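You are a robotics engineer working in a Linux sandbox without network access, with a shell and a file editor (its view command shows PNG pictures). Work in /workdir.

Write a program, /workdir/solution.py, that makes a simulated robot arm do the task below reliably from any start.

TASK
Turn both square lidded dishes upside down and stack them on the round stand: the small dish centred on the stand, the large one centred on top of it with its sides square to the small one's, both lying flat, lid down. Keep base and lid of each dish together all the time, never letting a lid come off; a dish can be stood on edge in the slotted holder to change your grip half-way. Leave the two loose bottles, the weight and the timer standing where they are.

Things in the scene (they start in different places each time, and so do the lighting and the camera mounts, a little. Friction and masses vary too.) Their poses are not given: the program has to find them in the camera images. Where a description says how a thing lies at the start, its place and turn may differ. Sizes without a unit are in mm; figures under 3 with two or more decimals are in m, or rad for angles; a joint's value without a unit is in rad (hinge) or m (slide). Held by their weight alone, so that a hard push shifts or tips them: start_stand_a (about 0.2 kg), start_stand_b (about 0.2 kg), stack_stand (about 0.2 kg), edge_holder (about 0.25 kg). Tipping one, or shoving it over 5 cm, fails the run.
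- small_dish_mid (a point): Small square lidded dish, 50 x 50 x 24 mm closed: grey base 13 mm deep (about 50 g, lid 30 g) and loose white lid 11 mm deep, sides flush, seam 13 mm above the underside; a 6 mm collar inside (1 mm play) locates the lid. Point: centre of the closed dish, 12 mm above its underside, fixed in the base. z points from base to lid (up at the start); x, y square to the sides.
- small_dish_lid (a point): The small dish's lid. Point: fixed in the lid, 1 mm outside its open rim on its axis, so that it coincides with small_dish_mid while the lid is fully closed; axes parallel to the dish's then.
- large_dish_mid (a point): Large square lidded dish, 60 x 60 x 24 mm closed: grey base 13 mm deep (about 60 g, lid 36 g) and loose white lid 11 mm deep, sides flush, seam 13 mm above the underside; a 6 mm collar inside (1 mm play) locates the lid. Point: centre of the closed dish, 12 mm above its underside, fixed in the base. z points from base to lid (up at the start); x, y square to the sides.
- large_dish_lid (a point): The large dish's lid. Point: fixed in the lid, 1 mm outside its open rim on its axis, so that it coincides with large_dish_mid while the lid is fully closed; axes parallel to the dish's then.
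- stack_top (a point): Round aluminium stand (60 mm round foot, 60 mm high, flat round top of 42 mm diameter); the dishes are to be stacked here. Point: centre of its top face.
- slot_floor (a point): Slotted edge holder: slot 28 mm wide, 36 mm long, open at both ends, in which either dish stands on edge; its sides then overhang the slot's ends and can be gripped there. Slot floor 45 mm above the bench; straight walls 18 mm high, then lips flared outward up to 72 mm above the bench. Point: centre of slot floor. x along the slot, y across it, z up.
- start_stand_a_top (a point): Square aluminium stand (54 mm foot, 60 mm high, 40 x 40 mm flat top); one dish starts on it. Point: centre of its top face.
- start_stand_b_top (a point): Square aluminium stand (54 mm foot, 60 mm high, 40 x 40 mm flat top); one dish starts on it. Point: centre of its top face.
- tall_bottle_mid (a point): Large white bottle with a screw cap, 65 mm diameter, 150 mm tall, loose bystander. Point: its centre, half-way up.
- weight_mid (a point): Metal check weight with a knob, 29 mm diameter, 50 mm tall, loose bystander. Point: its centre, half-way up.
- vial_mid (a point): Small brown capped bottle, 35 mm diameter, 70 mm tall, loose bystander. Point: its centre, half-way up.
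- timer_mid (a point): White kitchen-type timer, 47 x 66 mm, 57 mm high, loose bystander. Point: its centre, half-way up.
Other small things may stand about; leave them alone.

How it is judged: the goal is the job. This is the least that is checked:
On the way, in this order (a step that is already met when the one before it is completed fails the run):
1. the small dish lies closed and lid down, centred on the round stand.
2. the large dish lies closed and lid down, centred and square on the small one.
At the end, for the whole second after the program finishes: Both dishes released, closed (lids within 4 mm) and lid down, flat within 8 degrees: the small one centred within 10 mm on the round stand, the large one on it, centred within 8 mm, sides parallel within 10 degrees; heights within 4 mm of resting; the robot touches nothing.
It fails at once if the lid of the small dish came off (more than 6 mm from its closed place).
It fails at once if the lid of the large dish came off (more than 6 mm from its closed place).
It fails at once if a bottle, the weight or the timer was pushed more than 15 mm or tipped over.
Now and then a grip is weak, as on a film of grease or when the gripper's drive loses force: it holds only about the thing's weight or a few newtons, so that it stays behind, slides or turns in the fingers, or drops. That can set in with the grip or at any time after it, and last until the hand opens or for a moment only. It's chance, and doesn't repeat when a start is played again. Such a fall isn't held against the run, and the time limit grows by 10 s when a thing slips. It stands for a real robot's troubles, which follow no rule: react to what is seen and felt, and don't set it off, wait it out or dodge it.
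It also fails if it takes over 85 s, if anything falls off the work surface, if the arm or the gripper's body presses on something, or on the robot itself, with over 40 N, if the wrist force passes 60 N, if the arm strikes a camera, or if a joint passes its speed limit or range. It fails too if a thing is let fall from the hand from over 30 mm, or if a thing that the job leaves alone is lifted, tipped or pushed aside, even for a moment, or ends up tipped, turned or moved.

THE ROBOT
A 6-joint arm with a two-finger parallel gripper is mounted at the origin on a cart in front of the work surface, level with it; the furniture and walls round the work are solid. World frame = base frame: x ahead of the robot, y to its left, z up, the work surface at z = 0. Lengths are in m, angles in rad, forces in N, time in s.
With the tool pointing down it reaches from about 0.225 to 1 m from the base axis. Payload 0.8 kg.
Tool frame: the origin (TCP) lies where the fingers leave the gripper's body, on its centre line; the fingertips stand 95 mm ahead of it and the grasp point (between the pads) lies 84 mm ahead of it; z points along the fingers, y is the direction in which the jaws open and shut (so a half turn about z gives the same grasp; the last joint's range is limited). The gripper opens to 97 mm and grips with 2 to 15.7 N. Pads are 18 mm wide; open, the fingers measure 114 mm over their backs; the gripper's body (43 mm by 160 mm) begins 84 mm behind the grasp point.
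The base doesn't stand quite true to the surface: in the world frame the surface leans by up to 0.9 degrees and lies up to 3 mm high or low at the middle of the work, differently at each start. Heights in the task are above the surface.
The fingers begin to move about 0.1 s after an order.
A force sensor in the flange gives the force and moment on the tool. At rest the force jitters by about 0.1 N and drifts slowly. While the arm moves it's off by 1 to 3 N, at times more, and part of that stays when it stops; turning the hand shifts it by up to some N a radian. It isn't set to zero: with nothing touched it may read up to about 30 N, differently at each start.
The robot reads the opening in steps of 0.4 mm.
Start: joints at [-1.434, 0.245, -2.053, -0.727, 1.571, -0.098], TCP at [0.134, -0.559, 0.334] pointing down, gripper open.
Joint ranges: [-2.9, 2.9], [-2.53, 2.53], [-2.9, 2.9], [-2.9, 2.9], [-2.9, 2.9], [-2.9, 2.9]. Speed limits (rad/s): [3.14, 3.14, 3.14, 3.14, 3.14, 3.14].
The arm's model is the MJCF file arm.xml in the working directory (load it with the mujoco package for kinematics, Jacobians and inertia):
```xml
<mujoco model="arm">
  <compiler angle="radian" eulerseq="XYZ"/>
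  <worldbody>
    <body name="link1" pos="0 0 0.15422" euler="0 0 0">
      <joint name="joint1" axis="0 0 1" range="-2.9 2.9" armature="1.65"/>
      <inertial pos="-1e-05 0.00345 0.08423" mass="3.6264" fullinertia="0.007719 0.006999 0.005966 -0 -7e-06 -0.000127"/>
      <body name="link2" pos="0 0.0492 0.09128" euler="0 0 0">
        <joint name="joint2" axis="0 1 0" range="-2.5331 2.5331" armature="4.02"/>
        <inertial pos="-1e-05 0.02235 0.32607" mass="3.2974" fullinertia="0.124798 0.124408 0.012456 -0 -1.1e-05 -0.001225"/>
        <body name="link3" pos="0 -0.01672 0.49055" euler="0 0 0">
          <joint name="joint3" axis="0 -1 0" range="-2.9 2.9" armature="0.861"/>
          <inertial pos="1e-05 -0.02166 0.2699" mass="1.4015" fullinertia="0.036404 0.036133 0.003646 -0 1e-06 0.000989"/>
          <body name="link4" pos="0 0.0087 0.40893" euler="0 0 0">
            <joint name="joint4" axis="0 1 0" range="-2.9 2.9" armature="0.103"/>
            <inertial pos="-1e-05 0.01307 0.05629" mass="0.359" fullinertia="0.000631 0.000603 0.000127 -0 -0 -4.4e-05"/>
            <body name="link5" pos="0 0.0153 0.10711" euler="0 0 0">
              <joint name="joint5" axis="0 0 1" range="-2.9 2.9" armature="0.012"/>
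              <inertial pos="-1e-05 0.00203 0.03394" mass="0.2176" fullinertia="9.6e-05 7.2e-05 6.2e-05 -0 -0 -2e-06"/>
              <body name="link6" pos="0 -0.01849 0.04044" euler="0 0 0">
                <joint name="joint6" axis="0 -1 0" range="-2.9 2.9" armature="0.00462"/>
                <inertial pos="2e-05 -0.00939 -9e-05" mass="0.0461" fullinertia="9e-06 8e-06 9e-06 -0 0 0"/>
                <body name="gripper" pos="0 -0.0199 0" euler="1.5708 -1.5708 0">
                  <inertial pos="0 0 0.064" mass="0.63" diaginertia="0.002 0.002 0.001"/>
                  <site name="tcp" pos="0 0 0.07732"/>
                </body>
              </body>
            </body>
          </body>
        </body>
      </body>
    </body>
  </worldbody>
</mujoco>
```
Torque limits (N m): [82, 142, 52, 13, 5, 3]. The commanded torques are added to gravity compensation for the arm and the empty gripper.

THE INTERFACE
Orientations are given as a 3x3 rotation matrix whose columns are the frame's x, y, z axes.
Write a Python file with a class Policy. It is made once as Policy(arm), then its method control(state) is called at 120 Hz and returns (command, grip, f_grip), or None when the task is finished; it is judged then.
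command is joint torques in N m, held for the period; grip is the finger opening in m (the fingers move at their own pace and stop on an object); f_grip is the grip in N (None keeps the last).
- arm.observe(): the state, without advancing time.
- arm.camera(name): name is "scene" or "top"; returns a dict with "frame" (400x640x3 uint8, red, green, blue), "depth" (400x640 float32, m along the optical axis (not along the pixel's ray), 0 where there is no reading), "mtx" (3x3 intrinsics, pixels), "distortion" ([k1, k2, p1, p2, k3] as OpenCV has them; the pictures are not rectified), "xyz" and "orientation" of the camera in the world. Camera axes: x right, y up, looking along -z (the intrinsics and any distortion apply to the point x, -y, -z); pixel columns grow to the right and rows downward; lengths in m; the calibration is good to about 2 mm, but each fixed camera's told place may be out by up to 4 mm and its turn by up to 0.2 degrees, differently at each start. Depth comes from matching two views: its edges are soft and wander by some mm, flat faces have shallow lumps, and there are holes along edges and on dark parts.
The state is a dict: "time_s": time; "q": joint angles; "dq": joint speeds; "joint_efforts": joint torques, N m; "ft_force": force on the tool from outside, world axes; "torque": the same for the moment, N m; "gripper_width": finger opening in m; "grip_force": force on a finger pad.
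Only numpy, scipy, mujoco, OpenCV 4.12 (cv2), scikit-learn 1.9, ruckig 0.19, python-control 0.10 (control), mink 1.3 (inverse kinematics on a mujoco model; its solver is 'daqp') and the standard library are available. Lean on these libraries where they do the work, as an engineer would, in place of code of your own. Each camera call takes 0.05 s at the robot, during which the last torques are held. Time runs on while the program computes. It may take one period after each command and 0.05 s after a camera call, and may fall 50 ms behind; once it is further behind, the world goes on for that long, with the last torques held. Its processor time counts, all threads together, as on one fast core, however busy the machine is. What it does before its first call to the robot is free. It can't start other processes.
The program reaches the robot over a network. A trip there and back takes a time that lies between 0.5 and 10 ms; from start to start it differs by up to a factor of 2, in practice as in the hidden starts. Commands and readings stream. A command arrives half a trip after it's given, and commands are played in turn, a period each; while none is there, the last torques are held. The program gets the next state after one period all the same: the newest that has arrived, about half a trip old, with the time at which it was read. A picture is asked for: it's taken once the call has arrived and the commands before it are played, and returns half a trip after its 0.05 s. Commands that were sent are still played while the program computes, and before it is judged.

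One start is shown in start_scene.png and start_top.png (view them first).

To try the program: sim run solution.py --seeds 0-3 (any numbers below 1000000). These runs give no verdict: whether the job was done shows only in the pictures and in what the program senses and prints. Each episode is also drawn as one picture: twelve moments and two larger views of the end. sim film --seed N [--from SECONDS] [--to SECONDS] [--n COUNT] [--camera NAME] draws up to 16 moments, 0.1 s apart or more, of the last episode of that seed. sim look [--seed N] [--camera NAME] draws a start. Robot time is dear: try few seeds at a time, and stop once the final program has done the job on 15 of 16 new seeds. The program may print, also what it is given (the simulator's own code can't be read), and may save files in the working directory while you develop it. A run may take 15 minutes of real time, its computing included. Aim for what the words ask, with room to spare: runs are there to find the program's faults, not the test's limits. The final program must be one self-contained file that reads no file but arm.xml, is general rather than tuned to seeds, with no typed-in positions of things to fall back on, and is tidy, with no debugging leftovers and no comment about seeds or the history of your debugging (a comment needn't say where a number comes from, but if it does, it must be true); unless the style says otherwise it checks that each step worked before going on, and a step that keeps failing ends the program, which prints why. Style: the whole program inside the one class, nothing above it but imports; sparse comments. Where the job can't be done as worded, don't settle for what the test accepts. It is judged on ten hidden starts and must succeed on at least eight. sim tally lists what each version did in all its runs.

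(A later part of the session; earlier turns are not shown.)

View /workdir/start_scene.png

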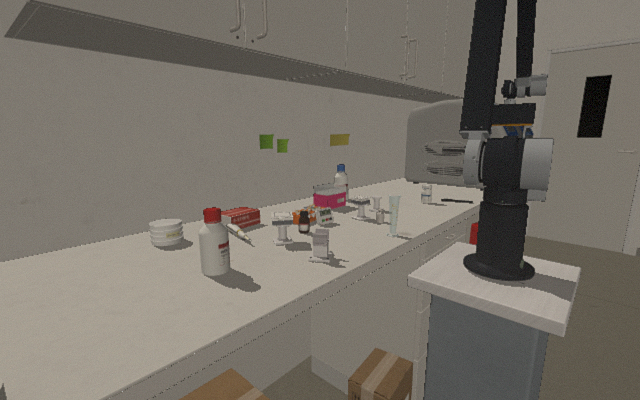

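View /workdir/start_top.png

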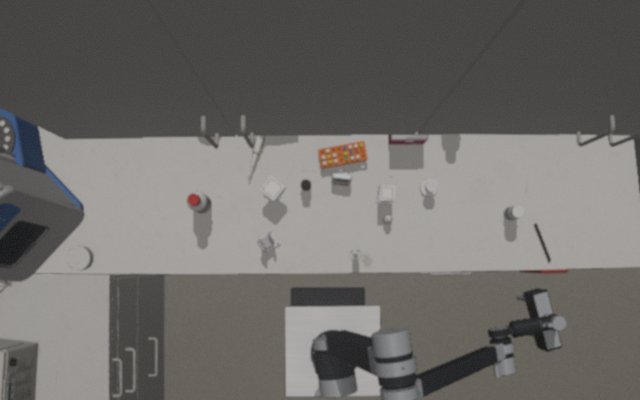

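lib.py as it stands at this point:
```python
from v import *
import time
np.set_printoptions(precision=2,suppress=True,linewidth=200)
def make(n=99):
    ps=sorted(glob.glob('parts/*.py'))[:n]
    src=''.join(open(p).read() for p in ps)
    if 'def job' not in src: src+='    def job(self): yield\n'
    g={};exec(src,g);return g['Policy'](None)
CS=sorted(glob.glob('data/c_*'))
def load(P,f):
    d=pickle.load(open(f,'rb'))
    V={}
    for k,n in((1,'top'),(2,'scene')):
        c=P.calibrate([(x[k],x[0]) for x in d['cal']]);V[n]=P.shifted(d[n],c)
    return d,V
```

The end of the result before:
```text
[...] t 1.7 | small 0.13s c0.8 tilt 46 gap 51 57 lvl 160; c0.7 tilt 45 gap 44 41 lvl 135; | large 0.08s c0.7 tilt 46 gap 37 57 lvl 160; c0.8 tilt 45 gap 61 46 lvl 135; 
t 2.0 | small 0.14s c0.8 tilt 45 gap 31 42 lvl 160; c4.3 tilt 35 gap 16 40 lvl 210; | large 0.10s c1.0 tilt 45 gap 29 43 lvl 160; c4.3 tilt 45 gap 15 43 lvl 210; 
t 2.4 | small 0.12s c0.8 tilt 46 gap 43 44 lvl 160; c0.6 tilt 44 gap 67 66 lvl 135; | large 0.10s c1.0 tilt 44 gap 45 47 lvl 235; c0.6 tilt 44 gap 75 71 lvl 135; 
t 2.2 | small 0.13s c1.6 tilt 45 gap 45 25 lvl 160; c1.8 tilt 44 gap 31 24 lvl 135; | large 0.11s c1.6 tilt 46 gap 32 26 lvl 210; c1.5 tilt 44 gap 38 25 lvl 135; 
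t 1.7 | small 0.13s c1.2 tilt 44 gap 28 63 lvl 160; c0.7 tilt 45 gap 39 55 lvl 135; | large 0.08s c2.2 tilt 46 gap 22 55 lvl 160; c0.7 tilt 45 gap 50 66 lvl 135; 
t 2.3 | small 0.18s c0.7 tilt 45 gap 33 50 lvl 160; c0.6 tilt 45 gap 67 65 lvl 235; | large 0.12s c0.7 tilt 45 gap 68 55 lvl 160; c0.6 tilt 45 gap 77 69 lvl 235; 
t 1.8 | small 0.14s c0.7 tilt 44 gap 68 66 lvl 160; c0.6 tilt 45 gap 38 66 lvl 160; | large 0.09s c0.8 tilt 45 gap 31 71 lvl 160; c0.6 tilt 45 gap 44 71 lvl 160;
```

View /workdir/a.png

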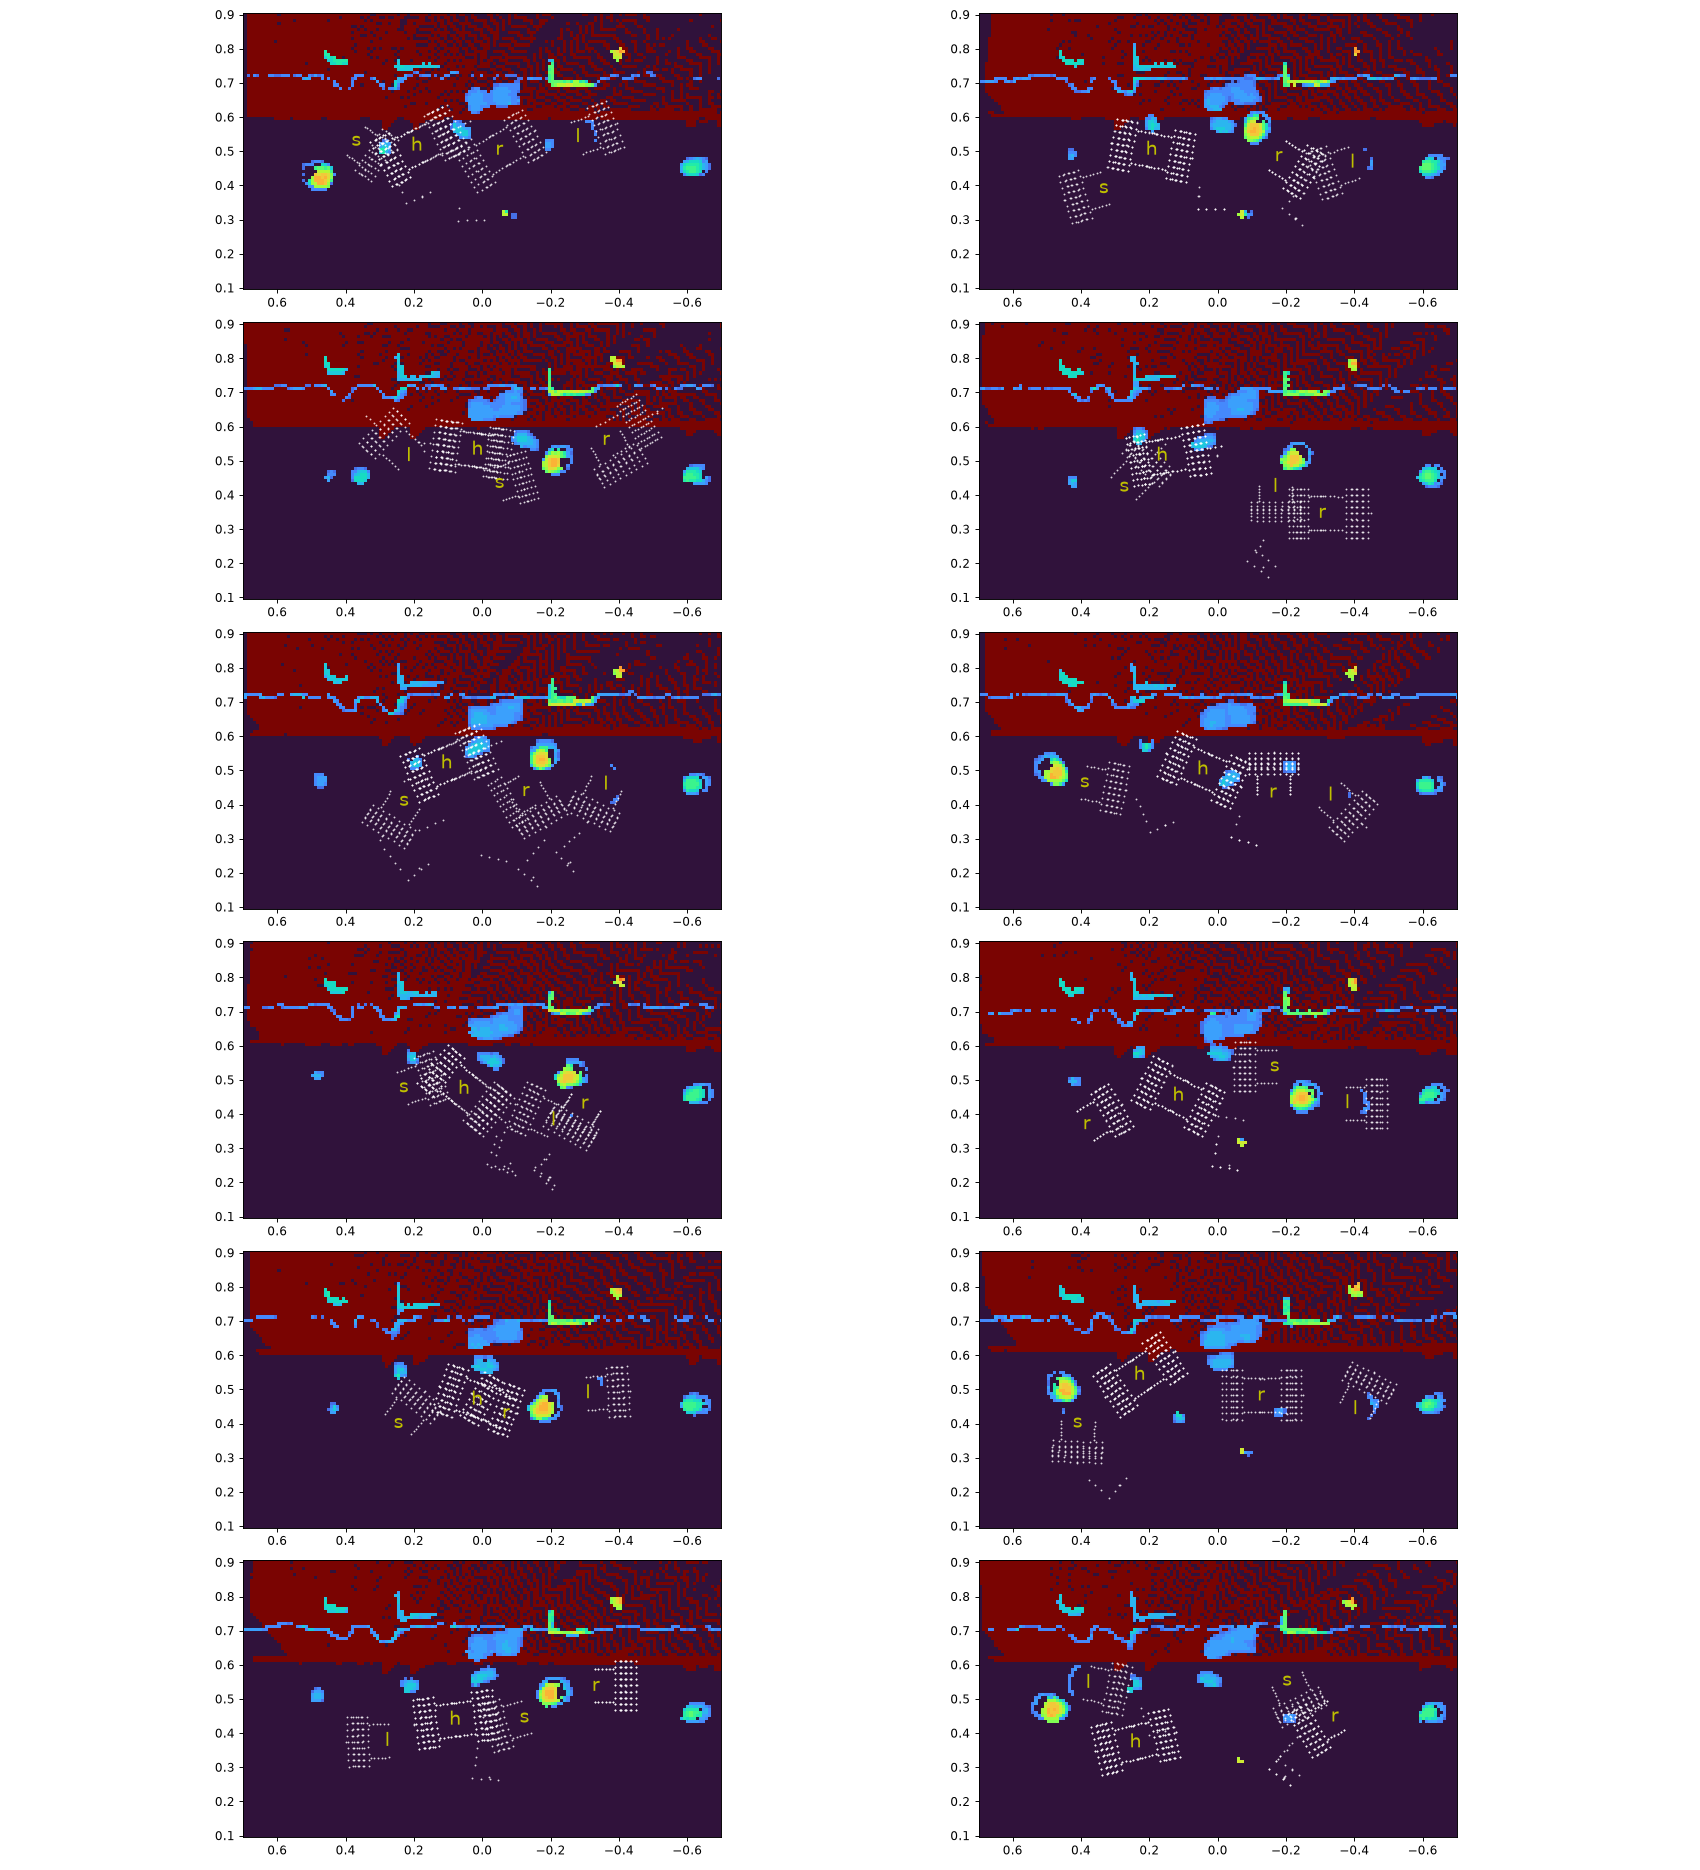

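```bash
cd /workdir; cat > t9.py <<'E'
from lib import *
P=make();fig,a=plt.subplots(4,12,figsize=(24,12))
for r,f in enumerate(CS):
    d,V=load(P,f);v=V['scene'];u,w=P.project(v,np.array([.32,-.08,.07])).astype(int);c=np.s_[w-35:w+30,u-18:u+18]
    a[0,r].imshow(v['frame'][c]/255);a[1,r].imshow(v['depth'][c],vmin=.95,vmax=1.4,cmap='turbo');a[2,r].imshow(v['readings'][c],vmin=0,vmax=1);a[3,r].imshow(np.hypot(*np.gradient(v['depth']))[c],vmin=0,vmax=.03,cmap='turbo')
plt.tight_layout();plt.savefig('a.png',dpi=80)
E
python t9.py
```

View /workdir/a.png

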